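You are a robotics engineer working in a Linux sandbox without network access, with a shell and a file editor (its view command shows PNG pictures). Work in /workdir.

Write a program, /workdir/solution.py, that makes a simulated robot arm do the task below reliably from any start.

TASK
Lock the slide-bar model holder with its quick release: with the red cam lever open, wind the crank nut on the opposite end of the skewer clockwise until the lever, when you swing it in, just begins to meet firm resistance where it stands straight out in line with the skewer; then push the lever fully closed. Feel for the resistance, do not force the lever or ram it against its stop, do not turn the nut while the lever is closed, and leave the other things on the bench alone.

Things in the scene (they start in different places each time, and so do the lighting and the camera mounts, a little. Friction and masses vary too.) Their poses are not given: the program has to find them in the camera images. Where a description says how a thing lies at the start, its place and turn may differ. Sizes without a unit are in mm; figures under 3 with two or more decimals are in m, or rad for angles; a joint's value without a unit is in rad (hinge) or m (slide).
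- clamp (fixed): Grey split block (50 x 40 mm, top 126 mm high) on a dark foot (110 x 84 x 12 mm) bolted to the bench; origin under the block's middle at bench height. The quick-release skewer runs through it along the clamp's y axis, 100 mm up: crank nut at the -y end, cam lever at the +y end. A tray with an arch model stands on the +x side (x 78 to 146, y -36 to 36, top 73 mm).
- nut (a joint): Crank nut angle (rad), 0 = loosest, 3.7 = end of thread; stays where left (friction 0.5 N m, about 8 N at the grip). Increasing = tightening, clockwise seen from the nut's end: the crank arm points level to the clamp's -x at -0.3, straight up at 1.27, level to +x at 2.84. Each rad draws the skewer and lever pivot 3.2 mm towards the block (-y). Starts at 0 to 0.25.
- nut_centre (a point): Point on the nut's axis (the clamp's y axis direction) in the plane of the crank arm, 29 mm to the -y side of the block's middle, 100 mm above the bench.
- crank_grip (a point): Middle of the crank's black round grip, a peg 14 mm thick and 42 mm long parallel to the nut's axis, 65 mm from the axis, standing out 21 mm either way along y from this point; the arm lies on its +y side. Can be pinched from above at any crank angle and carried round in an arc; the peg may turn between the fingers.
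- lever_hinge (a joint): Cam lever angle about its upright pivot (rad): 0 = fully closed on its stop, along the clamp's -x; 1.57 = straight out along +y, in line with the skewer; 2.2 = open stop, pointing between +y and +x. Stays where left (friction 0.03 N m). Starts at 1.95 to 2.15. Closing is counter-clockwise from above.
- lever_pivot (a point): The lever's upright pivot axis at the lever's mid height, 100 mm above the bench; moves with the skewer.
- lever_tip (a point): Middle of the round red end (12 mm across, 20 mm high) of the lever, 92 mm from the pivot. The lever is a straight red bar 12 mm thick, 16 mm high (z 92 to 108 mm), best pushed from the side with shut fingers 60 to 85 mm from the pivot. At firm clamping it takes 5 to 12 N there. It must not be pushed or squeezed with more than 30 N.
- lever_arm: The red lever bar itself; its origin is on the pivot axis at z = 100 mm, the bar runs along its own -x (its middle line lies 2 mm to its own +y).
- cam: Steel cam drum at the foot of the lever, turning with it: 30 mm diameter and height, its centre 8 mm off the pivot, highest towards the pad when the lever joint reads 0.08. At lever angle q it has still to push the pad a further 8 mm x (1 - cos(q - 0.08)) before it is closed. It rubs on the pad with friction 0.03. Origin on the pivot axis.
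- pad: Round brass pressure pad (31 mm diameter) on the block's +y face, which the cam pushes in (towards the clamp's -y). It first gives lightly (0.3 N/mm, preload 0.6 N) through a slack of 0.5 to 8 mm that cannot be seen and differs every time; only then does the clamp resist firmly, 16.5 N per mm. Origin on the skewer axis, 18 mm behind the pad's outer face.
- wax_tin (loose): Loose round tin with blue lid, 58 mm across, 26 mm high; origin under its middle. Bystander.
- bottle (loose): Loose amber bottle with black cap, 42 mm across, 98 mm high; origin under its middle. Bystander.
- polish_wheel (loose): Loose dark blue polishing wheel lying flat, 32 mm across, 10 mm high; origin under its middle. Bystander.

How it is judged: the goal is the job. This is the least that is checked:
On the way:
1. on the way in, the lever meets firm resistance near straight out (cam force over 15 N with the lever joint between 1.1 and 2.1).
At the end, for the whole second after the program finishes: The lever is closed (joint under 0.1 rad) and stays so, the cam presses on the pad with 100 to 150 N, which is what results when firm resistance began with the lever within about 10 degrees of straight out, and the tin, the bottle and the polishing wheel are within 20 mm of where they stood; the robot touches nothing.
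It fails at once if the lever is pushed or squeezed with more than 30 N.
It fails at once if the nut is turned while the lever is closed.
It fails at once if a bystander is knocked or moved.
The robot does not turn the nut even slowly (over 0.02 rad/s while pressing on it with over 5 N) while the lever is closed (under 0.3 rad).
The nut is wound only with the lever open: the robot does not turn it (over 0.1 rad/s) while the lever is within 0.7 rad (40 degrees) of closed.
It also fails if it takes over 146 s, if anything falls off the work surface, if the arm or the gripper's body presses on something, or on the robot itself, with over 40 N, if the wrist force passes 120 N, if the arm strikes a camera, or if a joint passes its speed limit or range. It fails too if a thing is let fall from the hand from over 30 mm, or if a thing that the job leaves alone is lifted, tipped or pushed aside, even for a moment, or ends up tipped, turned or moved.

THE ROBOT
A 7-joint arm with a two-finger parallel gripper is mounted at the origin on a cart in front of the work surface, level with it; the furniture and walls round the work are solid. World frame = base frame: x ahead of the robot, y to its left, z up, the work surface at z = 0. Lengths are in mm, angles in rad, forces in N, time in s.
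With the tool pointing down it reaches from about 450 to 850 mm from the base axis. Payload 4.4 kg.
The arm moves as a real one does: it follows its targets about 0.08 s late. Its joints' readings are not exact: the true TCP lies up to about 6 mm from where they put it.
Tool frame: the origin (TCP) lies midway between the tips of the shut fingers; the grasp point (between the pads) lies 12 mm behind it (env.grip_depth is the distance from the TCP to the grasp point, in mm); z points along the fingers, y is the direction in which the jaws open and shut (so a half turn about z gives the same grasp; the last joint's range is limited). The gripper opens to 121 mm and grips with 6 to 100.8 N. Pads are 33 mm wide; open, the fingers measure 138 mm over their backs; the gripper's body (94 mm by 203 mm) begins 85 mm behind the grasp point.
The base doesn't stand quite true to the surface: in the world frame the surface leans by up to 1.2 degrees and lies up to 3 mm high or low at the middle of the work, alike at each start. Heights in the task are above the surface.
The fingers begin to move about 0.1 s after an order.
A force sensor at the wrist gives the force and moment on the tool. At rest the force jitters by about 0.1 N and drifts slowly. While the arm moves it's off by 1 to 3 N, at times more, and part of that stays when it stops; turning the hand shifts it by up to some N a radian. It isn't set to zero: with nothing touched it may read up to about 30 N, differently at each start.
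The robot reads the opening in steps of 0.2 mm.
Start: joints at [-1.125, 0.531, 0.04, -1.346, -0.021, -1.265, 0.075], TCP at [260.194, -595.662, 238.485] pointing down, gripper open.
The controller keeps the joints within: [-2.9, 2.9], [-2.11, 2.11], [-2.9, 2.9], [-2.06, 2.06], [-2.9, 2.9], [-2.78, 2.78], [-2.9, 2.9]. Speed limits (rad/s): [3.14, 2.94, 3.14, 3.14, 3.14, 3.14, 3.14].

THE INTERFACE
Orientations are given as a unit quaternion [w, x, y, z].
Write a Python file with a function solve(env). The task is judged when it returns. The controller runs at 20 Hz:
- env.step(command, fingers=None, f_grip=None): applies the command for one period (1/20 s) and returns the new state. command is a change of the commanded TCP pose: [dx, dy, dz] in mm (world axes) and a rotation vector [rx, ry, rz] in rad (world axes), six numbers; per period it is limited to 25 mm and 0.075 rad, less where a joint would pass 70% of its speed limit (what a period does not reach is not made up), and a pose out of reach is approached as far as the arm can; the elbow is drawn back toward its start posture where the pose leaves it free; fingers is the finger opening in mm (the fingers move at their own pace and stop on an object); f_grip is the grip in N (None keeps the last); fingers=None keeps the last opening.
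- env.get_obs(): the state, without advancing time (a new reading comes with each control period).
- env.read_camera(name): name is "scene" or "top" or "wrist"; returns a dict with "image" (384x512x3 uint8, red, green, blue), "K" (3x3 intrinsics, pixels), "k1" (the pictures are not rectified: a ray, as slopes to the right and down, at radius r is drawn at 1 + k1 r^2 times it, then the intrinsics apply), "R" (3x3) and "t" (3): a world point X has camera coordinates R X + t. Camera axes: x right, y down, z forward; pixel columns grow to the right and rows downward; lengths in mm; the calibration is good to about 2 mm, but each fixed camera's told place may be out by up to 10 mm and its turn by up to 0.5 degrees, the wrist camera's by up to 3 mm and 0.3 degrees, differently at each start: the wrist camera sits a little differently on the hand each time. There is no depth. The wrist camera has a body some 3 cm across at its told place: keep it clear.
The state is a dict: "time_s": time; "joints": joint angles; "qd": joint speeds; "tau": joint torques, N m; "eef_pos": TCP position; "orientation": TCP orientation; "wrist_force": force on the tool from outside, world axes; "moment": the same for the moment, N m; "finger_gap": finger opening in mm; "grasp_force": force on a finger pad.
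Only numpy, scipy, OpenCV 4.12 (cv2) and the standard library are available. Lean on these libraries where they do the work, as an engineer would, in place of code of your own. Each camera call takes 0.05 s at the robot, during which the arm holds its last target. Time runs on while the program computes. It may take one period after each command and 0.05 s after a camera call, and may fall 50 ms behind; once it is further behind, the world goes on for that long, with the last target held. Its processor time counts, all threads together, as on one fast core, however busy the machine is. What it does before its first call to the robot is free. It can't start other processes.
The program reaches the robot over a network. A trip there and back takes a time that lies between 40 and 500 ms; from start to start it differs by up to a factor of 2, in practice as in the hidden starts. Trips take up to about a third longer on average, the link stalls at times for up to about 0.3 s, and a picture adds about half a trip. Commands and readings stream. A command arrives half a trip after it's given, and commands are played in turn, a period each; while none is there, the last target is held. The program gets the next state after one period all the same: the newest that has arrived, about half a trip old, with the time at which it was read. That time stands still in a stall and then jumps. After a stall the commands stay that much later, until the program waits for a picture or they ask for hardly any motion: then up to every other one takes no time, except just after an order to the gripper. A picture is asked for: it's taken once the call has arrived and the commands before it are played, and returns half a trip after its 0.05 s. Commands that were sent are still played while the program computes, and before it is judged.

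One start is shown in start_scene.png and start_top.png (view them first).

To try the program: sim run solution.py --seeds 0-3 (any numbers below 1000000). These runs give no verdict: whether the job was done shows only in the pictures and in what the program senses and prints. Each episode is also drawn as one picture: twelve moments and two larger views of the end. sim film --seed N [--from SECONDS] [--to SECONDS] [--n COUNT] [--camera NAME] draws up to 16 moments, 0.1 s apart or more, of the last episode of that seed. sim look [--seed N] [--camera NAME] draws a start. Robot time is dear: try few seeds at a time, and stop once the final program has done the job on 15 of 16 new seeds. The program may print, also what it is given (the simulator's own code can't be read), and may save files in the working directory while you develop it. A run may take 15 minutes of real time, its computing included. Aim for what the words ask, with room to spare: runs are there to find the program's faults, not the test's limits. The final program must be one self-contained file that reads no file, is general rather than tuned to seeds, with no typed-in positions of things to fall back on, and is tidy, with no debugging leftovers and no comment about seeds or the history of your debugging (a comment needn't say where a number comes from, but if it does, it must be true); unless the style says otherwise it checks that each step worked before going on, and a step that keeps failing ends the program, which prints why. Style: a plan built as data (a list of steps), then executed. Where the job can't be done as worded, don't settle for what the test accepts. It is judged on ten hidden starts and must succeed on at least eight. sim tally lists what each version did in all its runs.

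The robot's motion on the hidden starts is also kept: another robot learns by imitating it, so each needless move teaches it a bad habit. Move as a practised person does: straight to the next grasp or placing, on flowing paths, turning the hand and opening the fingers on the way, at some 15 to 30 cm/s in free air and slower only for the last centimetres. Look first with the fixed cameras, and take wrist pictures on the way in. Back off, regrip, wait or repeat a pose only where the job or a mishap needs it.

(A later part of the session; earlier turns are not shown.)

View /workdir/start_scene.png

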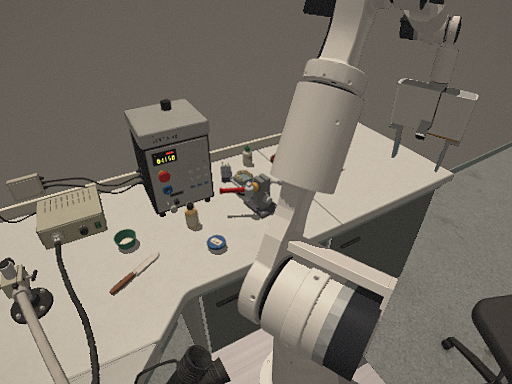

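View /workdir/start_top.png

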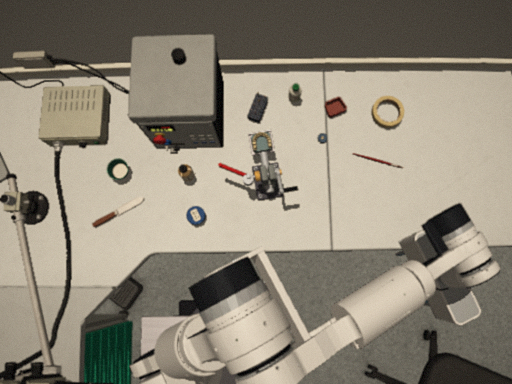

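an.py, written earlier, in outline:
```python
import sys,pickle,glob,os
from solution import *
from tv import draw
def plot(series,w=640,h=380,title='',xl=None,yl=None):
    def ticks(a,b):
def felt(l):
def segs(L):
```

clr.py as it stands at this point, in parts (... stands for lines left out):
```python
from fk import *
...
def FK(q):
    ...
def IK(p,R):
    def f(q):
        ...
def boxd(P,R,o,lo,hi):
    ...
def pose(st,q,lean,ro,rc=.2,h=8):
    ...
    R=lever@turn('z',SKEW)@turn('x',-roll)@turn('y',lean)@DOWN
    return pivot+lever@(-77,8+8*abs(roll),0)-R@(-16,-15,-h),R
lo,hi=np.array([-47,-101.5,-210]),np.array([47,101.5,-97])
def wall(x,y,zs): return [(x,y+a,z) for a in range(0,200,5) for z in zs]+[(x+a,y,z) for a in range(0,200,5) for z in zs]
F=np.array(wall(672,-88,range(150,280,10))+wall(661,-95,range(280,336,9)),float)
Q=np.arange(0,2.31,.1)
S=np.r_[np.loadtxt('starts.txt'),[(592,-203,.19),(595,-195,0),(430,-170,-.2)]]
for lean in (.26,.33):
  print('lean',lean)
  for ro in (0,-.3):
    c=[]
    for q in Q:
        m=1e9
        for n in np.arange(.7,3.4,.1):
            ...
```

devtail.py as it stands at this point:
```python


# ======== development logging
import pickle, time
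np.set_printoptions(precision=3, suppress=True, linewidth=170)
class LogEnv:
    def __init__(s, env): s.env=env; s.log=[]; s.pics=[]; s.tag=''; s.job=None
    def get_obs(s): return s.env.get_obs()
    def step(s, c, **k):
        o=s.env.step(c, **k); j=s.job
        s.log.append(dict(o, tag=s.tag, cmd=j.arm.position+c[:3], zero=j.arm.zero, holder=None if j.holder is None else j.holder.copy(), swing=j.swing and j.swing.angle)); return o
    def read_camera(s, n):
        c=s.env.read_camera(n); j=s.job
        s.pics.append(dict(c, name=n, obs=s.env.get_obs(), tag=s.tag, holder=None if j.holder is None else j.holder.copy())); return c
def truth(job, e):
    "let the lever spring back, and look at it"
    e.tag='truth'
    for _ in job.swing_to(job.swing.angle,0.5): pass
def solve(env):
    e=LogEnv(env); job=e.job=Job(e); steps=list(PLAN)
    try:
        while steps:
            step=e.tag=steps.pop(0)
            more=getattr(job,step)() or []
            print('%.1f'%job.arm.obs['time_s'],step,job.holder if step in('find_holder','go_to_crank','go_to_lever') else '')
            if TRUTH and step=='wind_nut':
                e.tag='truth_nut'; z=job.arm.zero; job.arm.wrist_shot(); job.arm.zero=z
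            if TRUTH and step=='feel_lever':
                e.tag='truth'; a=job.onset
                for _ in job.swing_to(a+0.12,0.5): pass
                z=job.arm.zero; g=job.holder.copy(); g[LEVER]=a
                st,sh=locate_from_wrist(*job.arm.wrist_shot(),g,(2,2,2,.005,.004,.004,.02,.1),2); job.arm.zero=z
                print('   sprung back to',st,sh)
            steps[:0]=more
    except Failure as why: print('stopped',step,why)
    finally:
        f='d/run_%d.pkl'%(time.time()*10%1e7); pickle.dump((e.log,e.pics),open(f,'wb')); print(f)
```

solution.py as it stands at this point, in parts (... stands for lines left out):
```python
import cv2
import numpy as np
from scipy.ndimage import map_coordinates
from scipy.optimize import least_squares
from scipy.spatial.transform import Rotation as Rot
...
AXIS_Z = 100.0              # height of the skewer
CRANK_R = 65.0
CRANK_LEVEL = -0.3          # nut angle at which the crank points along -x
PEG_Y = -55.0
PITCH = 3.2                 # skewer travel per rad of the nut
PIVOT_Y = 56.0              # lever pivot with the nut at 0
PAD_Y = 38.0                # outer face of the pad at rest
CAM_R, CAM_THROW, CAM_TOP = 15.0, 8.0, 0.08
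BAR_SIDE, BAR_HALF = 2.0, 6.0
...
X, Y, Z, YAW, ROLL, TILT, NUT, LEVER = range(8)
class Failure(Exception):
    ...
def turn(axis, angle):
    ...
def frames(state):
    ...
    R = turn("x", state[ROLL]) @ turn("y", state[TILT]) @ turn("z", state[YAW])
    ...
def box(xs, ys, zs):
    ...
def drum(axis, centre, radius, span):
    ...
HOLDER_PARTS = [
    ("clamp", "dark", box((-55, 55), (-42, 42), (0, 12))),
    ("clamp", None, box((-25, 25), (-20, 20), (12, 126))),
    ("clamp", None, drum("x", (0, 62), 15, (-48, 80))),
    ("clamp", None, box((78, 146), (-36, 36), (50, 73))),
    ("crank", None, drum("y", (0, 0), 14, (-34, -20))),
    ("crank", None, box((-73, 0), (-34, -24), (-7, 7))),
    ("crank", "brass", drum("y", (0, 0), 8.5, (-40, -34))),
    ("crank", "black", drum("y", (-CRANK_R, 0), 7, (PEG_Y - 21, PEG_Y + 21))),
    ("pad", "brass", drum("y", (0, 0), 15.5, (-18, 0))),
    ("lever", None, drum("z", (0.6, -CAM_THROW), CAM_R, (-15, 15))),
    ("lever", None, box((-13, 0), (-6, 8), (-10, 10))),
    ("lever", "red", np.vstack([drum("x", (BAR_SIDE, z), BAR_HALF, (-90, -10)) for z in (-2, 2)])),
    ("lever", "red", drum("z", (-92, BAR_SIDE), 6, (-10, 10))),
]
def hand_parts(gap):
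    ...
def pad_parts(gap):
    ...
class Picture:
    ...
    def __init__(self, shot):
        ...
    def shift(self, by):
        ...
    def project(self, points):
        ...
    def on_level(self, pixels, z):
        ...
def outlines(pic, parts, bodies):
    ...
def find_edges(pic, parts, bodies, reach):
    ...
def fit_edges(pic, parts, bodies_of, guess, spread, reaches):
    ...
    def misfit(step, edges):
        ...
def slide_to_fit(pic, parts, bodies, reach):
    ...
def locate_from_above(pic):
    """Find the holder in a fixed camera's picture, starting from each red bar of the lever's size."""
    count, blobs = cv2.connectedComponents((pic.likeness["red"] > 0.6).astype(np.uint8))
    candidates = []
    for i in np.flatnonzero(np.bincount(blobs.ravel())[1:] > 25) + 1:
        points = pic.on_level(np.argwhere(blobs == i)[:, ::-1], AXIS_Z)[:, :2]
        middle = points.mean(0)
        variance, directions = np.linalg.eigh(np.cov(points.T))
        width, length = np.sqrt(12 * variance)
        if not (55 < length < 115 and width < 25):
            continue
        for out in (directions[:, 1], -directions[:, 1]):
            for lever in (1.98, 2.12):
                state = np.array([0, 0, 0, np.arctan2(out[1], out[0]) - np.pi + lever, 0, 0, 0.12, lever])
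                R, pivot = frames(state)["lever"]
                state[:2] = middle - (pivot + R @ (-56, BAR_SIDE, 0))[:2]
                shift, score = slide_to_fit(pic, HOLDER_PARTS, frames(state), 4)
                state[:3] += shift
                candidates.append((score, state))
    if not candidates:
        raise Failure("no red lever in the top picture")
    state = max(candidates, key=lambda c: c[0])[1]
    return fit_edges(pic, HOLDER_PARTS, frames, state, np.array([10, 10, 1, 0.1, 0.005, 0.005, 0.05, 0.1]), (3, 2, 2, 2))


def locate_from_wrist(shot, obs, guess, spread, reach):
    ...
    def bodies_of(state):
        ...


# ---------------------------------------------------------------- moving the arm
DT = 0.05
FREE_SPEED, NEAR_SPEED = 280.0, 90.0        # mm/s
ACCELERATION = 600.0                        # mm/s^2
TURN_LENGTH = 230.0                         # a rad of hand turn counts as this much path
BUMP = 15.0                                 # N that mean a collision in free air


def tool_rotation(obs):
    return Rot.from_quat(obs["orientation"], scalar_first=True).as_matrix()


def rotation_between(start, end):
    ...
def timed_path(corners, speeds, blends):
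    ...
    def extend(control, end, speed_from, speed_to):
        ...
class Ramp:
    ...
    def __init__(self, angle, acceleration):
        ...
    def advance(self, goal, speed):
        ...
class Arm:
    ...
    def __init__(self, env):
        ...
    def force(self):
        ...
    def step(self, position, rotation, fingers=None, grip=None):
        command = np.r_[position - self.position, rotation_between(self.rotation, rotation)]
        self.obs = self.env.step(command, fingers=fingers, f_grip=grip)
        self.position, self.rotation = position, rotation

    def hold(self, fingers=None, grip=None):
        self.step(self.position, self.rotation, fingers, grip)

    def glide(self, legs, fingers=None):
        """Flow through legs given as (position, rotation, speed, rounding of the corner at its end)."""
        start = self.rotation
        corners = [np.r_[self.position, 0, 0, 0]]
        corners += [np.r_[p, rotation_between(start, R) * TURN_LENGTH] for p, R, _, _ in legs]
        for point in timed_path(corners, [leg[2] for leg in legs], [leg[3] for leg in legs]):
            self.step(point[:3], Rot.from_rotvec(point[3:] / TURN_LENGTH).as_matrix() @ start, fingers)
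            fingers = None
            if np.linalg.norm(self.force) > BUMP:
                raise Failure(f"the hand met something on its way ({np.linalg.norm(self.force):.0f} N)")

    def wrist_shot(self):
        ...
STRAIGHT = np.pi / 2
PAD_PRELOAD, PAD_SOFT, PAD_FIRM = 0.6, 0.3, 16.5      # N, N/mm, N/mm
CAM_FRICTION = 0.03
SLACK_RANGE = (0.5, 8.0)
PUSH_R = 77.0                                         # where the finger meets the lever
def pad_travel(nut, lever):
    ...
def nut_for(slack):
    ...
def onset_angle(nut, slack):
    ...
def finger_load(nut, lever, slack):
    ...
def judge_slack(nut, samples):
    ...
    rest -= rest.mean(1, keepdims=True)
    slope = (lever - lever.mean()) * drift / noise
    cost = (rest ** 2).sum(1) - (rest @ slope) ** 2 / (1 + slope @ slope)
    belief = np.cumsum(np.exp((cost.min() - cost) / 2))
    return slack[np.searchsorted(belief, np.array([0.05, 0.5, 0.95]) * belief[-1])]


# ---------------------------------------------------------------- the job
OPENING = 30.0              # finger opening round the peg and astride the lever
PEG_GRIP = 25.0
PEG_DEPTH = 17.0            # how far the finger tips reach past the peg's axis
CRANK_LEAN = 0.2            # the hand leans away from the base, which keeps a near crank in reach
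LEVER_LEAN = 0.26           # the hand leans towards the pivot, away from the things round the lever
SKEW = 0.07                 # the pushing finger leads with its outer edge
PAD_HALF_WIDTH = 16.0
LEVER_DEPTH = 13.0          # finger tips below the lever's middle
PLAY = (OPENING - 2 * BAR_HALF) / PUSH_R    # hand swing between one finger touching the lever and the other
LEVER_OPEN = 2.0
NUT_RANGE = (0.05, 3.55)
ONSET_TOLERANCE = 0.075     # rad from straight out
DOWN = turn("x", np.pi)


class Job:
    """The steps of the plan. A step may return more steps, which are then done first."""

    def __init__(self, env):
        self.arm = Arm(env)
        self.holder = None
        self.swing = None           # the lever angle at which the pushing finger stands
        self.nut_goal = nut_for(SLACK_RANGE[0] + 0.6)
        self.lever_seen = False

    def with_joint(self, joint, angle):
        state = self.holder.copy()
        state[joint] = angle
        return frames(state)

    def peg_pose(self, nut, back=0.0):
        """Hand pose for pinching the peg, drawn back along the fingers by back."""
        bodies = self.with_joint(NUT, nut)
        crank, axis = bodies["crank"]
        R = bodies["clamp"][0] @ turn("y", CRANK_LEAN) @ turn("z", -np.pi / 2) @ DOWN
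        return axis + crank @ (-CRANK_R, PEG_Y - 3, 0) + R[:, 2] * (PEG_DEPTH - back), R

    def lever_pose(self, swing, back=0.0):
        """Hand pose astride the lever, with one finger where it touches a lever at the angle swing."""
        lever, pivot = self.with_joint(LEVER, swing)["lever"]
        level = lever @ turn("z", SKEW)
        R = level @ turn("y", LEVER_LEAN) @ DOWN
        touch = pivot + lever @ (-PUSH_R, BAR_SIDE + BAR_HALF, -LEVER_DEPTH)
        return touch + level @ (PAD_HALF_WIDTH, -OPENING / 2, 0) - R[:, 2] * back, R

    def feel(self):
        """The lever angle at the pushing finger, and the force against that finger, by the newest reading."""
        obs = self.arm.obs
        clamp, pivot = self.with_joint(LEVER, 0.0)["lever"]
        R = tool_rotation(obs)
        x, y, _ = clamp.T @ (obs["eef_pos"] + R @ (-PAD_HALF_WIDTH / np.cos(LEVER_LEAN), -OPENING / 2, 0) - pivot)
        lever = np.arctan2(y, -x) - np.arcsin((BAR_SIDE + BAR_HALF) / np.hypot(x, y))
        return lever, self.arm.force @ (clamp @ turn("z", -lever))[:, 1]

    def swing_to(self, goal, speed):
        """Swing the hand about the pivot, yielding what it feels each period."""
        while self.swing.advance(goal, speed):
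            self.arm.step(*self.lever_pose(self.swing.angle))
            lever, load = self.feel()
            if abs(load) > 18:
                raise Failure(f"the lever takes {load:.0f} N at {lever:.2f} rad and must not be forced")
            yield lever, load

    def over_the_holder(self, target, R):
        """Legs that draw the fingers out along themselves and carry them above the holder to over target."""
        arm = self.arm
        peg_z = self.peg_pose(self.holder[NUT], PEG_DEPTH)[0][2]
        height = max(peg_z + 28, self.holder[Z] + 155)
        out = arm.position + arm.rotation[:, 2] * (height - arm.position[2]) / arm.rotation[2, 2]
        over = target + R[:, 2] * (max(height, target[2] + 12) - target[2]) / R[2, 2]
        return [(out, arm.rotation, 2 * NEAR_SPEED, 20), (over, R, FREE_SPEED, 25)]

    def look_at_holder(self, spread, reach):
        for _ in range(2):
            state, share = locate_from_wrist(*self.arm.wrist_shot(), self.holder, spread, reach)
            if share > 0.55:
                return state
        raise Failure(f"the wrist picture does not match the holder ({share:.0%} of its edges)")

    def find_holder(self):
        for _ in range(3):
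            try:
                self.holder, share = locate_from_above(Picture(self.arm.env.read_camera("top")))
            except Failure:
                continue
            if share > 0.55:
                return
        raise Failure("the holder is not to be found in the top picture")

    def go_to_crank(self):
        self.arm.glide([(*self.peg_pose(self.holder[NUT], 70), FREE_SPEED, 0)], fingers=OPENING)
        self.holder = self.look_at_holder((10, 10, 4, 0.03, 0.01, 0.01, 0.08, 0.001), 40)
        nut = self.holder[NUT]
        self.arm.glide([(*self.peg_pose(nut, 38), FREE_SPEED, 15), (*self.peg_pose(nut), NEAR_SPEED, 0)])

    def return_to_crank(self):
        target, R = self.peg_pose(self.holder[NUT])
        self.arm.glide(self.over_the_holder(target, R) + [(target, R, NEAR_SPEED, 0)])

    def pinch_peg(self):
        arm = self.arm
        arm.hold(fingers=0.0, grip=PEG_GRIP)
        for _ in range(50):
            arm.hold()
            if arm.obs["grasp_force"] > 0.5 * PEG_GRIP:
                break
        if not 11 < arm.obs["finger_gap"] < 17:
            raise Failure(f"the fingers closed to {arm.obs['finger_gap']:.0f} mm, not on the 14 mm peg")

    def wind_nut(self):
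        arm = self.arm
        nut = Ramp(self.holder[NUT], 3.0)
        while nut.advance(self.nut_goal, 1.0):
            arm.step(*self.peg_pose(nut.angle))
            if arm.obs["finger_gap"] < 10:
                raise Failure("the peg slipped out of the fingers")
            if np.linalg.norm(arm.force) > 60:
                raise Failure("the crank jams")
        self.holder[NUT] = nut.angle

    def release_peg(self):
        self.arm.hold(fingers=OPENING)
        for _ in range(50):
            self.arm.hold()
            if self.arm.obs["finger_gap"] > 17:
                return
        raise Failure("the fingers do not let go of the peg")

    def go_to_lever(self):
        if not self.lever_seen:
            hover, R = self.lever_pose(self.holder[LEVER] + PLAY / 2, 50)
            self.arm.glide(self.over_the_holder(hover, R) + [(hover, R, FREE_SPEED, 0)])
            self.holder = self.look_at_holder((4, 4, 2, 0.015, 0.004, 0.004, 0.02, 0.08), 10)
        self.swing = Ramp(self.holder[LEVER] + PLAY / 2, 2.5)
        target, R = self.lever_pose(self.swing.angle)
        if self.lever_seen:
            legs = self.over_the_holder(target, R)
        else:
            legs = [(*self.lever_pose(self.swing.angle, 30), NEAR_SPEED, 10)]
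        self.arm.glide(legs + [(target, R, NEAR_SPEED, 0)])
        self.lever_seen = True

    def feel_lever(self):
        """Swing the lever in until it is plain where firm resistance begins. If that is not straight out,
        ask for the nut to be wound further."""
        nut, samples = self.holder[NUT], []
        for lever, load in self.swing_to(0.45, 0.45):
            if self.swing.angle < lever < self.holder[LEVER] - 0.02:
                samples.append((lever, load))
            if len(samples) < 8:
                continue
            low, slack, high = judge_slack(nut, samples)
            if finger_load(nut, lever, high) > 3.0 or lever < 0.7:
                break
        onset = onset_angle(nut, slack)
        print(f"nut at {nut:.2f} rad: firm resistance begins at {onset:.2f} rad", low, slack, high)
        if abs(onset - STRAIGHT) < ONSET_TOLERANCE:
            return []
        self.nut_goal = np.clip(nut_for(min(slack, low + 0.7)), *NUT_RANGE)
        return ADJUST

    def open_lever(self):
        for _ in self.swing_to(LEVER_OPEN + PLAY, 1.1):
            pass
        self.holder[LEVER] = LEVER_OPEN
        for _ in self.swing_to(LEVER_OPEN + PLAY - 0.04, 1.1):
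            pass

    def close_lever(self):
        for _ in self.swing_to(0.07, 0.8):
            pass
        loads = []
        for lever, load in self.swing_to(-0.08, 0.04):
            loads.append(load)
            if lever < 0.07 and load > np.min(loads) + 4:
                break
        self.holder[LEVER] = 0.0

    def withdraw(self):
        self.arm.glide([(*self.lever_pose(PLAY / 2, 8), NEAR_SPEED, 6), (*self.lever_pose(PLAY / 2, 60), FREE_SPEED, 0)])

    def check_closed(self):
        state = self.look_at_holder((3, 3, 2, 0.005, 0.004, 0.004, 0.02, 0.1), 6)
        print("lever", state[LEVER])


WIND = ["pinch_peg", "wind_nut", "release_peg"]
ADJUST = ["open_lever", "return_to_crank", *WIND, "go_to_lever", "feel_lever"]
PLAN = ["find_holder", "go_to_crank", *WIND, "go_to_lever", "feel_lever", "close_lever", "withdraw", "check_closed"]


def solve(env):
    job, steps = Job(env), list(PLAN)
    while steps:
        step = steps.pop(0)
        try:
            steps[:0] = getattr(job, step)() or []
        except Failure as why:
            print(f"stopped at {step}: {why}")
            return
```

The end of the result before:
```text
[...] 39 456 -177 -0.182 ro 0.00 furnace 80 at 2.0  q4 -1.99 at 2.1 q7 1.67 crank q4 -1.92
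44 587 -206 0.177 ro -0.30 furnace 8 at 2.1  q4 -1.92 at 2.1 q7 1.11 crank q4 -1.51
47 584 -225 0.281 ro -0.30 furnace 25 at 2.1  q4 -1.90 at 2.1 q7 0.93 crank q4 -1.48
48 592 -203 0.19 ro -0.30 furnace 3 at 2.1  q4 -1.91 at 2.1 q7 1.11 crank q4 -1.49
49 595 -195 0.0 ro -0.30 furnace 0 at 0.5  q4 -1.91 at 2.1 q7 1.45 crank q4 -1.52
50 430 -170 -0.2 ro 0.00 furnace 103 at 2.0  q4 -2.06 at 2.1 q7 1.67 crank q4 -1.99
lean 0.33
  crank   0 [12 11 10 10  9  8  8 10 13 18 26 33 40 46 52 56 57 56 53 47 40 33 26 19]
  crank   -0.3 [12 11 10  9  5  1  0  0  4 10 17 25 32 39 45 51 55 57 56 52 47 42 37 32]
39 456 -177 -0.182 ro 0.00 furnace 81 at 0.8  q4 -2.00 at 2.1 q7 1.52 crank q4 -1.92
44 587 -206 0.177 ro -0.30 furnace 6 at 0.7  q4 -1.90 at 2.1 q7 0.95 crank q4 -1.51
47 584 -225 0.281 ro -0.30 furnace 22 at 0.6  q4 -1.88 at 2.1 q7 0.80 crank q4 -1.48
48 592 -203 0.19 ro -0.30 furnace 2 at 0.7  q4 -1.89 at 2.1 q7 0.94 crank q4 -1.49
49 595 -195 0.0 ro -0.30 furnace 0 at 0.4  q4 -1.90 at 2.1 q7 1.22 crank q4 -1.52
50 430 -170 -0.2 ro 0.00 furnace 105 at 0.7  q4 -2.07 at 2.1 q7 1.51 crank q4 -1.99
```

```bash
cd /workdir; python3 - <<'E'
s=open('clr.py').read()
a=s.index('def pose');b=s.index('lo,hi=')
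s=s[:a]+'''T=np.array([[(.26,.19),(.24,.05)],[(.08,.08),(.3,-.25)]])
def pose(st,q,h=8):
    s=st.copy();s[LEVER]=q;lever,pivot=frames(s)['lever'];u=np.clip((q-.3)/1.3,0,1);u=u*u*(3-2*u);f=np.interp(np.hypot(*st[:2]),(520,620),(0,1))
    lean,roll=np.array([1-u,u])@((1-f)*T[0]+f*T[1])
    R=lever@turn('z',SKEW)@turn('x',-roll)@turn('y',lean)@DOWN
    return pivot+lever@(-77,8+8*abs(roll),0)-R@(-16,-15,-h),R
'''+s[b:s.index('for lean in')]+'''
for r in (500,570,620):
    c=[]
    for q in Q:
        m=1e9
        for n in np.arange(.7,3.4,.1):
            st=np.zeros(8);st[0]=r;st[NUT]=n;Rc,oc=frames(st)['crank'];Pk=drum('y',(-65,0),8,np.arange(-76,-23,4))@Rc.T+oc
            p,R=pose(st,q);m=min(m,boxd(Pk,R,p,lo,hi))
        c.append(round(m))
    print('  crank  ',r,np.array(c))
for i,(x,y,yaw) in enumerate(S):
    st=np.array([x,y,0,yaw,0,0,1,0.])
    cl=[min(boxd(F,R,p-R[:,2]*b,lo,hi) for b in ((0,45) if q>2 else (0,))) for q in Q for p,R in [pose(st,q)]]
    st[NUT]=2.5;J=np.array([IK(*pose(st,q)) for q in Q[::3]]);j=Job.__new__(Job);j.holder=st;Jc=IK(*j.peg_pose(0))
    if min(cl)<35 or J[:,3].min()<-1.97 or Jc[3]<-1.95 or J[:,6].max()>2: print(i,round(x),round(y),yaw,'furnace %.0f at %.1f  q4 %.2f at %.1f q7 %.2f crank q4 %.2f'%(min(cl),Q[np.argmin(cl)],J[:,3].min(),Q[::3][J[:,3].argmin()],J[:,6].max(),Jc[3]))
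'''
open('clr.py','w').write(s)
E
python3 clr.py
```

```text
  crank   500 [16 16 16 16 17 19 21 24 28 32 38 44 50 56 62 66 68 66 61 54 48 40 33 26]
  crank   570 [17 17 18 19 20 21 23 24 27 30 35 41 46 52 57 61 64 63 60 54 48 42 35 29]
  crank   620 [18 19 20 22 23 24 25 25 27 30 34 39 43 48 52 56 59 60 58 54 49 43 38 33]
21 509 -202 -0.162 furnace 34 at 0.8  q4 -1.87 at 2.1 q7 1.67 crank q4 -1.76
23 511 -158 -0.074 furnace 28 at 2.2  q4 -1.88 at 0.0 q7 1.68 crank q4 -1.80
26 447 -314 -0.701 furnace 110 at 0.5  q4 -1.86 at 2.1 q7 2.02 crank q4 -1.80
28 480 -270 0.198 furnace 112 at 0.9  q4 -2.01 at 0.0 q7 1.15 crank q4 -1.70
32 498 -254 0.201 furnace 91 at 2.0  q4 -1.98 at 0.0 q7 1.16 crank q4 -1.68
35 480 -301 0.18 furnace 131 at 0.8  q4 -1.98 at 0.0 q7 1.07 crank q4 -1.65
44 587 -206 0.177 furnace 6 at 2.0  q4 -1.87 at 2.1 q7 1.10 crank q4 -1.51
47 584 -225 0.281 furnace 24 at 2.0  q4 -1.85 at 2.1 q7 0.94 crank q4 -1.48
48 592 -203 0.19 furnace 3 at 2.0  q4 -1.86 at 2.1 q7 1.10 crank q4 -1.49
49 595 -195 0.0 furnace 0 at 0.7  q4 -1.87 at 2.1 q7 1.38 crank q4 -1.52
50 430 -170 -0.2 furnace 95 at 1.9  q4 -2.03 at 0.0 q7 1.71 crank q4 -1.99
```

```bash
cd /workdir; python3 - <<'E'
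s=open('ctl.py').read()
a=s.index('# ---------------------------------------------------------------- the job')
s=s[:a].replace('BUMP = 15.0 ','BUMP = 25.0 ')+'''# ---------------------------------------------------------------- the job
OPENING = 30.0              # finger opening round the peg and astride the lever
PEG_GRIP = 18.0
PEG_DEPTH = 17.0            # how far the finger tips reach past the peg's axis
CRANK_LEAN = 0.2            # the hand leans away from the base, which keeps a near crank in reach
SKEW = 0.07                 # astride the lever the hand is turned so that the pushing pad leads with its outer edge
TOUCH = np.array([-16.0, -OPENING / 2, -8.0])       # that edge at the lever's mid height, in the tool frame
BAR_HALF_HEIGHT = 8.0
# The hand's lean (towards the pivot, towards the lever's open side) with the lever closed and open. It keeps
# a near holder in reach, and the gripper's body off the crank and off what stands behind a far holder.
LEAN_NEAR = np.array([(0.26, 0.19), (0.24, 0.05)])
LEAN_FAR = np.array([(0.08, 0.08), (0.36, -0.25)])
NEAR_AND_FAR = (520.0, 620.0)
LEVER_OPEN = 2.0
LEVER_LIMIT = 18.0          # N; more than this is forcing the lever
NUT_RANGE = (0.05, 3.55)
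ONSET_TOLERANCE = 0.075     # rad from straight out
MAX_WINDINGS = 5
GOOD_MATCH = 0.55           # share of the model's edges that a picture must bear out
DOWN = turn("x", np.pi)


class Job:
    """What is known about the holder, and the steps of the plan.
    A step raises Failure if it did not work, and may return further steps that are to be done next."""

    def __init__(self, env):
        self.arm = Arm(env)
        # The arm's small errors differ from side to side, so each end of the skewer is sighted for itself.
        self.sighted = {}
        self.nut = self.lever = None
        self.swing = None           # the lever angle at which the pushing finger stands
        # The first winding goes just as far as the least slack would call for.
        self.nut_goal = nut_for(SLACK_RANGE[0] + 0.6)
        self.windings = 0

    # -- geometry

    def state(self, side, nut=None, lever=None):
        state = self.sighted.get(side, self.sighted["crank"]).copy()
        state[NUT] = self.nut if nut is None else nut
        state[LEVER] = self.lever if lever is None else lever
        return state

    def peg_pose(self, nut, back=0.0):
        """Hand pose for pinching the peg, drawn back along the fingers by back."""
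        bodies = frames(self.state("crank", nut=nut))
        crank, axis = bodies["crank"]
        R = bodies["clamp"][0] @ turn("y", CRANK_LEAN) @ turn("z", -np.pi / 2) @ DOWN
        return axis + crank @ (-CRANK_R, PEG_Y - 3, 0) + R[:, 2] * (PEG_DEPTH - back), R

    def lean(self, swing):
        """The hand's two leans at this lever angle, and the bar's half width between fingers that lean so."""
        far = np.interp(np.hypot(*self.sighted["crank"][:2]), NEAR_AND_FAR, (0, 1))
        u = np.interp(swing, (0.3, 1.6), (0, 1))
        u = u * u * (3 - 2 * u)
        inward, sideways = (1 - u, u) @ ((1 - far) * LEAN_NEAR + far * LEAN_FAR)
        return inward, sideways, BAR_HALF + BAR_HALF_HEIGHT * abs(sideways)

    def play(self, swing):
        """The hand's swing from one finger touching the lever to the other touching it."""
        return (OPENING - 2 * self.lean(swing)[2]) / PUSH_R

    def lever_pose(self, swing, back=0.0):
        """Hand pose astride the lever, with the pushing finger where it touches a lever at the angle swing."""
        lever, pivot = frames(self.state("lever", lever=swing))["lever"]
        inward, sideways, half_width = self.lean(swing)
        R = lever @ turn("z", SKEW) @ turn("x", -sideways) @ turn("y", inward) @ DOWN
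        return pivot + lever @ (-PUSH_R, BAR_SIDE + half_width, 0) - R @ TOUCH - R[:, 2] * back, R

    def astride(self, back=0.0):
        return self.lever_pose(self.lever + self.play(self.lever) / 2, back)

    # -- sensing and moving

    def feel(self):
        """The lever angle at the pushing finger and the force against that finger, by the newest reading."""
        obs = self.arm.obs
        clamp, pivot = frames(self.state("lever", lever=0.0))["lever"]
        x, y, _ = clamp.T @ (obs["eef_pos"] + tool_rotation(obs) @ TOUCH - pivot)
        bearing = np.arctan2(y, -x)
        lever = bearing - np.arcsin((BAR_SIDE + self.lean(bearing - 0.1)[2]) / np.hypot(x, y))
        return lever, self.arm.force @ (clamp @ turn("z", -lever))[:, 1]

    def swing_on(self, goal, speed):
        """Swing the hand about the pivot for one period; False once it rests at the goal."""
        moving = self.swing.advance(goal, speed)
        self.arm.step(*self.lever_pose(self.swing.angle))
        lever, load = self.feel()
        if abs(load) > LEVER_LIMIT:
            self.arm.glide([(*self.lever_pose(lever + 0.1 * np.sign(load)), NEAR_SPEED, 0)], guarded=False)
            raise Failure(f"the lever takes {abs(load):.0f} N at {lever:.2f} rad and must not be forced")
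        return moving

    def cross_to(self, pose, stop_short=0.0):
        """Draw the fingers out along themselves, cross above the holder and come down along them again.
        pose gives the hand's pose at a distance back from its goal."""
        arm = self.arm
        bodies = frames(self.state("crank"))
        crank, axis = bodies["crank"]
        height = max((axis - CRANK_R * crank[:, 0])[2] + 28, axis[2] + 55)
        out = arm.position + arm.rotation[:, 2] * (height - arm.position[2]) / arm.rotation[2, 2]
        target, R = pose(0.0)
        over = max((target[2] - height) / R[2, 2], stop_short + 12)
        legs = [(out, arm.rotation, FREE_SPEED, 20), (*pose(over), FREE_SPEED, 25)]
        if stop_short:
            legs.append((*pose(stop_short), FREE_SPEED, 0))
        elif over > 70:
            legs += [(*pose(25), FREE_SPEED, 10), (target, R, NEAR_SPEED, 0)]
        else:
            legs.append((target, R, NEAR_SPEED, 0))
        arm.glide(legs)

    def come_down(self, pose):
        self.arm.glide([(*pose(25), FREE_SPEED, 10), (*pose(0.0), NEAR_SPEED, 0)])

    def sight(self, side, spread, reach):
        state, share = locate_from_wrist(*self.arm.wrist_shot(), self.state(side), spread, reach)
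        if share < GOOD_MATCH:
            raise Failure(f"the wrist picture bears out only {share:.0%} of the holder's edges")
        self.sighted[side] = state
        return state

    # -- steps

    def find_holder(self):
        state, share = locate_from_above(Picture(self.arm.env.read_camera("top")))
        if share < GOOD_MATCH:
            raise Failure(f"the top picture bears out only {share:.0%} of the holder's edges")
        self.sighted["crank"], self.nut, self.lever = state, state[NUT], state[LEVER]

    def hover_over_crank(self):
        self.arm.glide([(*self.peg_pose(self.nut, 70), FREE_SPEED, 0)], fingers=OPENING)

    def sight_crank(self):
        self.nut = self.sight("crank", (10, 10, 4, 0.03, 0.012, 0.012, 0.08, 0.001), 40)[NUT]

    def lower_onto_peg(self):
        self.come_down(lambda back: self.peg_pose(self.nut, back))

    def cross_to_peg(self):
        self.cross_to(lambda back: self.peg_pose(self.nut, back))

    def pinch_peg(self):
        arm = self.arm
        arm.hold(fingers=0.0, grip=PEG_GRIP)
        arm.hold_until(lambda obs: obs["grasp_force"] > PEG_GRIP / 2 and obs["finger_gap"] < 17)
        if not 11 < arm.obs["finger_gap"] < 17:
            raise Failure(f"the fingers closed to {arm.obs['finger_gap']:.0f} mm, not on the 14 mm peg")

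    def wind_nut(self):
        arm, nut = self.arm, Ramp(self.nut, 3.0)
        clamp, axis = frames(self.state("crank", nut=CRANK_LEVEL + np.pi / 2))["crank"]
        while nut.advance(self.nut_goal, 1.2):
            arm.step(*self.peg_pose(nut.angle))
            if arm.obs["finger_gap"] < 10:
                raise Failure("the peg slipped out of the fingers")
            if np.linalg.norm(arm.force) > 60:
                raise Failure("the crank jams")
            x, _, z = clamp.T @ (arm.obs["eef_pos"] - arm.rotation[:, 2] * PEG_DEPTH - axis)
            self.nut = CRANK_LEVEL + np.pi / 2 + np.arctan2(z, -x)
        self.nut = nut.angle
        self.windings += 1

    def release_peg(self):
        self.arm.hold(fingers=OPENING)
        if not self.arm.hold_until(lambda obs: obs["finger_gap"] > 17):
            raise Failure("the fingers do not open")

    def hover_over_lever(self):
        self.cross_to(self.astride, stop_short=45)

    def sight_lever(self):
        self.lever = self.sight("lever", (4, 4, 2, 0.02, 0.008, 0.008, 0.04, 0.08), 10)[LEVER]

    def lower_astride_lever(self):
        self.come_down(self.astride)
        self.swing = Ramp(self.lever + self.play(self.lever) / 2, 2.5)

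    def cross_astride_lever(self):
        self.cross_to(self.astride)
        self.swing = Ramp(self.lever + self.play(self.lever) / 2, 2.5)

    def feel_lever(self):
        """Swing the lever in until it is plain where firm resistance begins.
        Unless that is straight out, have the nut wound by what is missing."""
        samples, estimate = {}, None
        for _ in range(200):
            self.swing_on(0.45, 0.45)
            lever, load = self.feel()
            if lever < self.lever - 0.02:
                samples[self.arm.obs["time_s"]] = lever, load
            if len(samples) >= 8:
                estimate = judge_slack(self.nut, list(samples.values()))
                if finger_load(self.nut, lever, estimate[2]) > 3.0 or lever < 0.7:
                    break
        else:
            raise Failure("the hand does not follow the swing")
        least, slack, most = estimate
        onset = onset_angle(self.nut, slack)
        if most - least < 1.5:
            print(f"nut at {self.nut:.2f} rad: firm resistance begins with the lever at {onset:.2f} rad")
        else:
            print(f"nut at {self.nut:.2f} rad: hardly any resistance yet")
        if abs(onset - STRAIGHT) < ONSET_TOLERANCE:
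            return []
        # While the slack is uncertain, wind for its low end, so that the nut need not be turned back.
        self.nut_goal = np.clip(nut_for(min(slack, least + 0.7)), *NUT_RANGE)
        return ADJUST

    def open_lever(self):
        while self.swing_on(LEVER_OPEN + self.play(LEVER_OPEN), 1.2):
            pass
        self.lever = LEVER_OPEN
        if self.windings >= MAX_WINDINGS or abs(self.nut_goal - self.nut) < 0.02:
            raise Failure("winding the nut does not bring the resistance to straight out")

    def close_lever(self):
        """Push the lever home and ease it onto its stop. There the command runs only a little ahead of the
        newest reading, which bounds the force however late that reading comes."""
        loads, least = [], np.inf
        for _ in range(240):
            lever, load = self.feel()
            loads.append(load)
            if lever < 0.2 and len(loads) >= 3:
                load = np.median(loads[-3:])
                least = min(least, load)
                if lever < 0.09 and load > least + 2.5:
                    break
            speed = np.clip(np.sqrt(2.4 * max(self.swing.angle - 0.07, 0)), 0.05, 0.8)
            if not self.swing_on(np.clip(lever - 0.035, -0.1, min(0.04, self.swing.angle)), speed) and lever < -0.07:
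                break
        self.lever = 0.0

    def withdraw(self):
        self.arm.glide([(*self.astride(5), NEAR_SPEED, 5), (*self.astride(55), FREE_SPEED, 0)])

    def check_closed(self):
        self.lever = self.sight("lever", (3, 3, 2, 0.01, 0.008, 0.008, 0.04, 0.1), 6)[LEVER]
        if self.lever > 0.05:
            raise Failure(f"the lever still stands at {self.lever:.2f} rad")
        print(f"locked: the lever is closed ({self.lever:.2f} rad)")


WIND = [Job.pinch_peg, Job.wind_nut, Job.release_peg]
PLAN = [
    Job.find_holder,
    Job.hover_over_crank, Job.sight_crank, Job.lower_onto_peg, *WIND,
    Job.hover_over_lever, Job.sight_lever, Job.lower_astride_lever, Job.feel_lever,
    Job.close_lever, Job.withdraw, Job.check_closed,
]
ADJUST = [Job.open_lever, Job.cross_to_peg, *WIND, Job.cross_astride_lever, Job.feel_lever]

# What to do before a failed step is tried again. The other steps are not repeated.
RETAKE_PEG = [Job.release_peg, Job.hover_over_crank, Job.sight_crank, Job.lower_onto_peg]
REMEDIES = {
    Job.find_holder: [],
    Job.sight_crank: [],
    Job.sight_lever: [],
    Job.pinch_peg: RETAKE_PEG,
    Job.wind_nut: RETAKE_PEG + [Job.pinch_peg],
    Job.check_closed: [Job.lower_astride_lever, Job.close_lever, Job.withdraw],
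}
MAX_FAILURES = 3


def solve(env):
    job, steps, failures = Job(env), list(PLAN), Counter()
    while steps:
        step = steps.pop(0)
        try:
            steps[:0] = step(job) or []
        except Failure as why:
            failures[step] += 1
            if step not in REMEDIES or failures[step] >= MAX_FAILURES:
                print(f"gave up at {step.__name__}: {why}")
                return
            print(f"trying {step.__name__} again: {why}")
            steps[:0] = REMEDIES[step] + [step]
'''
s=s.replace('''    def glide(self, legs, fingers=None):''','''    def hold_until(self, done, periods=50):
        for _ in range(periods):
            if done(self.obs):
                return True
            self.hold()
        return False

    def glide(self, legs, fingers=None, guarded=True):''').replace('if np.linalg.norm(self.force) > BUMP','if guarded and np.linalg.norm(self.force) > BUMP')
v=open('vis.py').read()
v='''"""Lock the model holder with its quick release.

The holder is found by fitting its model to the colour edges in the top and wrist pictures. The robot winds the
crank nut, then swings the lever in between its half-open fingers and feels where firm resistance begins. Until
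that is straight out it opens the lever again and winds on by what is missing; then it pushes the lever home.
Lengths are in mm, angles in rad, forces in N.
"""
from collections import Counter

'''+v.replace('count, blobs = cv2.connectedComponents((pic.likeness["red"] > 0.6).astype(np.uint8))','blobs = cv2.connectedComponents((pic.likeness["red"] > 0.6).astype(np.uint8))[1]')
open('solution.py','w').write(v+s)
E
cat > devtail.py <<'E'


# ======== development logging
import pickle, time, copy
np.set_printoptions(precision=3, suppress=True, linewidth=170)
class LogEnv:
    def __init__(s, env): s.env=env; s.log=[]; s.pics=[]; s.tag=''; s.job=None
    def get_obs(s): return s.env.get_obs()
    def st(s):
        j=s.job; return dict(tag=s.tag, sighted=dict(j.sighted), nut=j.nut, lever=j.lever, zero=j.arm.zero, swing=j.swing and j.swing.angle)
    def step(s, c, **k):
        o=s.env.step(c, **k); s.log.append(dict(o, cmd=s.job.arm.position+c[:3], **s.st())); return o
    def read_camera(s, n):
        c=s.env.read_camera(n); s.pics.append(dict(c, name=n, obs=s.env.get_obs(), **s.st())); return c
def solve(env):
    e=LogEnv(env); job=e.job=Job(e); steps=list(PLAN)
    try:
        while steps:
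            step=steps.pop(0); n=e.tag=step.__name__
            more=step(job) or []
            if n in('find_holder','sight_crank','sight_lever','check_closed'): print('  %.1f'%job.arm.obs['time_s'],n,job.sighted.get('lever',job.sighted['crank']))
            if TRUTH and n=='feel_lever' and job.onset>0.9:
                e.tag='truth'; a=job.onset
                while job.swing_on(a+0.12,0.5): pass
                z=job.arm.zero
                st,sh=locate_from_wrist(*job.arm.wrist_shot(),job.state('lever',lever=a),(2,2,2,.005,.004,.004,.02,.1),2); job.arm.zero=z
                print('   felt %.3f sprung back to %.3f'%(a,st[LEVER]),job.est,round(sh,2))
            steps[:0]=more
    except Failure as why: print('stopped',n,why)
    finally:
        f='d/run_%d.pkl'%(time.time()*10%1e7); pickle.dump((e.log,e.pics),open(f,'wb')); print(f)
E
cat > mk.sh <<'E'
sed 's/^        onset = onset_angle/        self.est = estimate; onset = self.onset = onset_angle/' solution.py > dev.py; cat devtail.py >> dev.py; echo "TRUTH=$1" >> dev.py
E
sh mk.sh True; sim run dev.py --seeds 44; sim run dev.py --seeds 39;  sim run dev.py --seeds 20
```

```text
seed 44: ran (48.98 s, 0.37 s of it while the program computed)
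  peaks (forces smoothed over 0.04 s; joint_speed as a share of its limit): {'wrist_N': 26.16, 'joint_speed': 0.33}
  printed:
      0.0 find_holder [ 591.765 -203.317   -0.029    0.192    0.      -0.       0.122    2.087]
      3.4 sight_crank [ 587.637 -203.486    1.64     0.182   -0.007   -0.015    0.079    2.087]
      9.6 sight_lever [ 589.763 -207.983    4.249    0.193   -0.007   -0.02     1.067    2.071]
    nut at 1.08 rad: hardly any resistance yet
    nut at 3.03 rad: firm resistance begins with the lever at 1.42 rad
       felt 1.419 sprung back to 1.449 [8.2  8.55 8.9 ] 0.85
    nut at 3.41 rad: firm resistance begins with the lever at 1.58 rad
       felt 1.577 sprung back to 1.571 [8.15 8.5  8.8 ] 0.85
    locked: the lever is closed (0.01 rad)
      47.4 check_closed [ 588.681 -205.321    4.183    0.19    -0.009   -0.02     3.424    0.006]
    d/run_2264753.pkl
seed 44 drawn, picture: /workdir/pics/film_5_44.png
1 run
seed 39: ran (35.24 s, 0.31 s of it while the program computed)
  peaks (forces smoothed over 0.04 s; joint_speed as a share of its limit): {'wrist_N': 39.68, 'joint_speed': 0.28}
  printed:
      0.0 find_holder [ 454.418 -183.153   -0.042   -0.167   -0.      -0.       0.129    2.091]
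      3.0 sight_crank [ 456.727 -178.771   -1.043   -0.178   -0.013   -0.006    0.1      2.091]
      8.7 sight_lever [ 457.373 -181.889   -0.753   -0.172   -0.01    -0.013    1.078    2.074]
    nut at 1.08 rad: hardly any resistance yet
    nut at 2.91 rad: firm resistance begins with the lever at 1.61 rad
       felt 1.608 sprung back to 1.587 [6.35 6.65 7.  ] 0.88
    locked: the lever is closed (0.00 rad)
      33.7 check_closed [ 457.005 -179.983   -0.111   -0.173   -0.007   -0.014    2.876    0.003]
    d/run_2264992.pkl
seed 39 drawn, picture: /workdir/pics/film_6_39.png
1 run
seed 20: ran (39.07 s, 0.33 s of it while the program computed)
  peaks (forces smoothed over 0.04 s; joint_speed as a share of its limit): {'wrist_N': 28.16, 'joint_speed': 0.27}
  printed:
      0.0 find_holder [ 488.811 -303.319   -0.011    0.233   -0.      -0.001    0.115    2.054]
      3.3 sight_crank [ 494.354 -292.455    1.345    0.219   -0.009   -0.013    0.096    2.054]
      9.8 sight_lever [ 496.5   -296.036    2.084    0.23    -0.01    -0.018    1.046    2.045]
    nut at 1.08 rad: firm resistance begins with the lever at 1.01 rad
       felt 1.009 sprung back to 0.923 [4.85 5.25 5.6 ] 0.95
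    nut at 2.38 rad: firm resistance begins with the lever at 1.55 rad
       felt 1.546 sprung back to 1.506 [5.05 5.45 5.8 ] 0.96
    locked: the lever is closed (0.00 rad)
      37.4 check_closed [ 495.651 -293.639    2.478    0.225   -0.007   -0.022    2.335    0.   ]
    d/run_2265244.pkl
seed 20 drawn, picture: /workdir/pics/film_7_20.png
1 run
```

```bash
cd /workdir; cat > an.py <<'E'
import sys,pickle,glob,os
from solution import *
np.set_printoptions(precision=2,suppress=True,linewidth=170)
def plot(series,w=500,h=330,title='',xl=None,yl=None):
    im=np.full((h,w,3),255,np.uint8);A=np.vstack([np.c_[x,y] for x,y,_ in series if len(x)])
    x0,x1=xl or (A[:,0].min(),A[:,0].max()+1e-6);y0,y1=yl or (A[:,1].min()-.1,A[:,1].max()+.1)
    f=lambda x,y:(int(45+(x-x0)/(x1-x0)*(w-55)),int(h-22-(y-y0)/(y1-y0)*(h-45)))
    def ticks(a,b):
        s=10**np.floor(np.log10((b-a)/2));s*=2 if (b-a)/s>10 else (.5 if (b-a)/s<4 else 1);return np.arange(np.ceil(a/s)*s,b,s)
    for t in ticks(x0,x1): cv2.line(im,f(t,y0),f(t,y1),(225,)*3);cv2.putText(im,'%g'%round(t,3),(f(t,y0)[0]-10,h-6),0,.4,0)
    for t in ticks(y0,y1): cv2.line(im,f(x0,t),f(x1,t),(225,)*3);cv2.putText(im,'%g'%round(t,3),(2,f(x0,t)[1]+4),0,.4,0)
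    for x,y,c in series:
        if len(x): cv2.polylines(im,[np.array([f(a,b) for a,b in zip(x,y)])],False,c,1,cv2.LINE_AA)
    cv2.putText(im,title,(50,14),0,.5,0);return im
def job(l):
    j=Job.__new__(Job);j.sighted=l['sighted'];j.nut=l['nut'];j.lever=l['lever'];j.arm=Arm.__new__(Arm);j.arm.obs=l;j.arm.zero=l['zero'];return j
felt=lambda l:job(l).feel()
def segs(L):
    S=[]
    for l in L:
        if not S or S[-1][0]!=l['tag']: S.append((l['tag'],[]))
        S[-1][1].append(l)
    return S
def grid(ims,n):
    ims=ims+[ims[0]*0]*(-len(ims)%n);return np.vstack([np.hstack(ims[i:i+n]) for i in range(0,len(ims),n)])
COL=[(0,0,220),(0,160,0),(220,0,0),(0,0,0),(200,0,200),(0,160,200)]
if __name__=='__main__':
  ims=[]
  for f in sys.argv[1:]:
    L,P=pickle.load(open(f,'rb'));S=segs(L);W=[];Fe=[];k=0;t0=0
    for i,(tag,ls) in enumerate(S):
        if tag=='wind_nut':
            ls=S[i-1][1][-3:]+ls+S[i+1][1];C=frames(ls[0]['sighted']['crank'])['clamp'][0];t=np.array([l['time_s'] for l in ls]);t+=t0-t[0];t0=t[-1]+.3;F=np.array([(l['wrist_force']-l['zero'])@C for l in ls])
            W+=[(t,F[:,k],COL[k]) for k in range(3)]+[(t,[l['finger_gap'] for l in ls],COL[3])]
        if tag in('feel_lever','close_lever'):
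            A=np.array([felt(l) for l in ls]);Fe.append((A[:,0],A[:,1],COL[k%6]));k+=1
        if tag=='close_lever':
            ls=ls+(S[i+1][1][:14] if i+1<len(S) else []);A=np.array([felt(l) for l in ls]);m=A[:,0]<.25;t=np.array([l['time_s'] for l in ls])
            St=[(t[m],A[m,1],COL[0]),(t[m],A[m,0]*100,COL[2]),(t[m],np.array([l['swing'] for l in ls])[m]*100,COL[1])]
    t=np.array([l['time_s'] for l in L]);c=np.array([l['cmd'] for l in L]);v=np.linalg.norm(np.diff(c,axis=0),axis=1)*20
    ims+=[plot(W,title=f+' wind Fxyz gap'),plot(Fe,title='lever load'),plot(St,title='stop: load, lever*100, cmd',yl=(-6,16)),plot([(t[1:],v,COL[0])],title='speed')]
  cv2.imwrite('m.png',grid(ims,4))
E
python3 an.py d/run_2264753.pkl d/run_2264992.pkl d/run_2265244.pkl
cat > cal.py <<'E'
from an import *
import solution as S
np.set_printoptions(precision=3)
base=[p[2].copy() for p in S.HOLDER_PARTS]
data=[]
for f in sorted(glob.glob('d/run_*'))[1:]:
    for sh in pickle.load(open(f,'rb'))[1]:
        if sh['name']!='wrist': continue
        j=job(sh);side='crank' if sh['tag']=='sight_crank' else 'lever';g=j.state(side);o=sh['obs']
        if sh['tag']=='truth': g[LEVER]=sh['swing']-.12
        st,q=locate_from_wrist(sh,o,g,(10,10,4,.03,.012,.012,.05,.08),30 if side=='crank' else 5)
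        pic=Picture(sh);R=tool_rotation(o);off,s2=fit_edges(pic,pad_parts(o['finger_gap']),lambda s:{'hand':(R,o['eef_pos']+R@s)},np.zeros(3),np.array([3,3,.2]),(7,4,2));pic.shift(-R@off)
        print(f,sh['tag'],st,round(q,2),off,round(s2,2))
        E,_=find_edges(pic,HOLDER_PARTS+hand_parts(o['finger_gap']),{**frames(st),'hand':(R,o['eef_pos'])},2);data.append((pic,st,E,g[NUT] if side=='lever' else None))
def res(x):
    S.PIVOT_Y=56+x[0];S.PAD_Y=38+x[1];out=[x[:6]*.2]
    for (pic,st,E,n),d in zip(data,x[6:].reshape(-1,8)):
        s=st+d*(1,1,1,.01,.01,.01,.01,.01);B=frames(s);out.append(np.r_[(s[4:6]-(-.008,-.018))/.005,0 if n is None else (s[NUT]-n)/.04])
        for b,c,l,uv,nn in E:
            l=l.copy()
            if c=='red': l[:,1]+=x[2];l[l[:,0]<-85,0]+=x[3]
            if c=='black': l[:,1]+=x[4]
            if c=='brass' and b=='crank': l[:,1]+=x[5]
            r=((pic.project(l@B[b][0].T+B[b][1])-uv)*nn).sum(1);out.append(r/(1+r*r)**.25)
    return np.concatenate(out)
r=least_squares(res,np.zeros(6+8*len(data)),max_nfev=8);print('pivot pad side tip peg cap',r.x[:6])
E
python3 cal.py
```

View /workdir/m.png

```text
d/run_2264753.pkl sight_crank [ 587.608 -203.523    1.75     0.182   -0.005   -0.016    0.098    2.087] 0.99 [-0.259 -1.017 -0.033] 1.0
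d/run_2264753.pkl sight_lever [ 589.806 -208.194    4.774    0.195   -0.008   -0.022    1.064    2.075] 0.87 [-0.363 -0.592 -0.036] 0.99
d/run_2264753.pkl truth [ 589.111 -207.934    3.37     0.191   -0.017   -0.022    3.03     1.454] 0.95 [-0.466 -0.856 -0.036] 0.95
d/run_2264753.pkl truth [ 588.847 -207.825    3.307    0.195   -0.02    -0.021    3.406    1.582] 0.9 [-0.326 -0.919 -0.036] 0.96
d/run_2264753.pkl check_closed [ 588.675 -205.297    4.351    0.189   -0.01    -0.02     3.426    0.002] 0.64 [ 0.287 -0.75  -0.038] 0.91
d/run_2264992.pkl sight_crank [ 456.695 -178.848   -0.825   -0.177   -0.012   -0.007    0.113    2.091] 0.98 [ 1.47   1.908 -0.009] 0.96
d/run_2264992.pkl sight_lever [ 457.8   -181.782   -0.121   -0.174   -0.008   -0.019    1.074    2.073] 0.87 [ 1.787  2.089 -0.008] 0.99
d/run_2264992.pkl truth [ 457.789 -181.311   -2.316   -0.168   -0.018   -0.021    2.908    1.592] 0.98 [ 1.585  2.171 -0.001] 1.0
d/run_2264992.pkl check_closed [ 457.068 -179.902   -0.133   -0.174   -0.005   -0.014    2.872    0.004] 0.81 [ 1.582  2.17  -0.004] 1.0
d/run_2265244.pkl sight_crank [ 494.391 -292.491    1.457    0.219   -0.008   -0.014    0.104    2.054] 0.91 [ 0.336  0.988 -0.012] 0.98
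d/run_2265244.pkl sight_lever [ 496.585 -296.167    2.613    0.232   -0.009   -0.02     1.045    2.047] 0.93 [ 0.269  1.189 -0.021] 0.89
d/run_2265244.pkl truth [ 496.34  -294.465    1.755    0.221   -0.008   -0.024    1.053    0.915] 0.97 [ 0.429  1.332 -0.02 ] 0.99
d/run_2265244.pkl truth [ 496.523 -294.561    1.322    0.231   -0.013   -0.022    2.377    1.507] 0.95 [ 0.884  1.528 -0.022] 0.95
d/run_2265244.pkl check_closed [ 495.638 -293.409    2.77     0.219   -0.006   -0.022    2.342   -0.005] 0.89 [ 0.935  1.153 -0.024] 0.98
pivot pad side tip peg cap [ 0.848  0.194  0.023 -0.925  0.158 -0.808]
```

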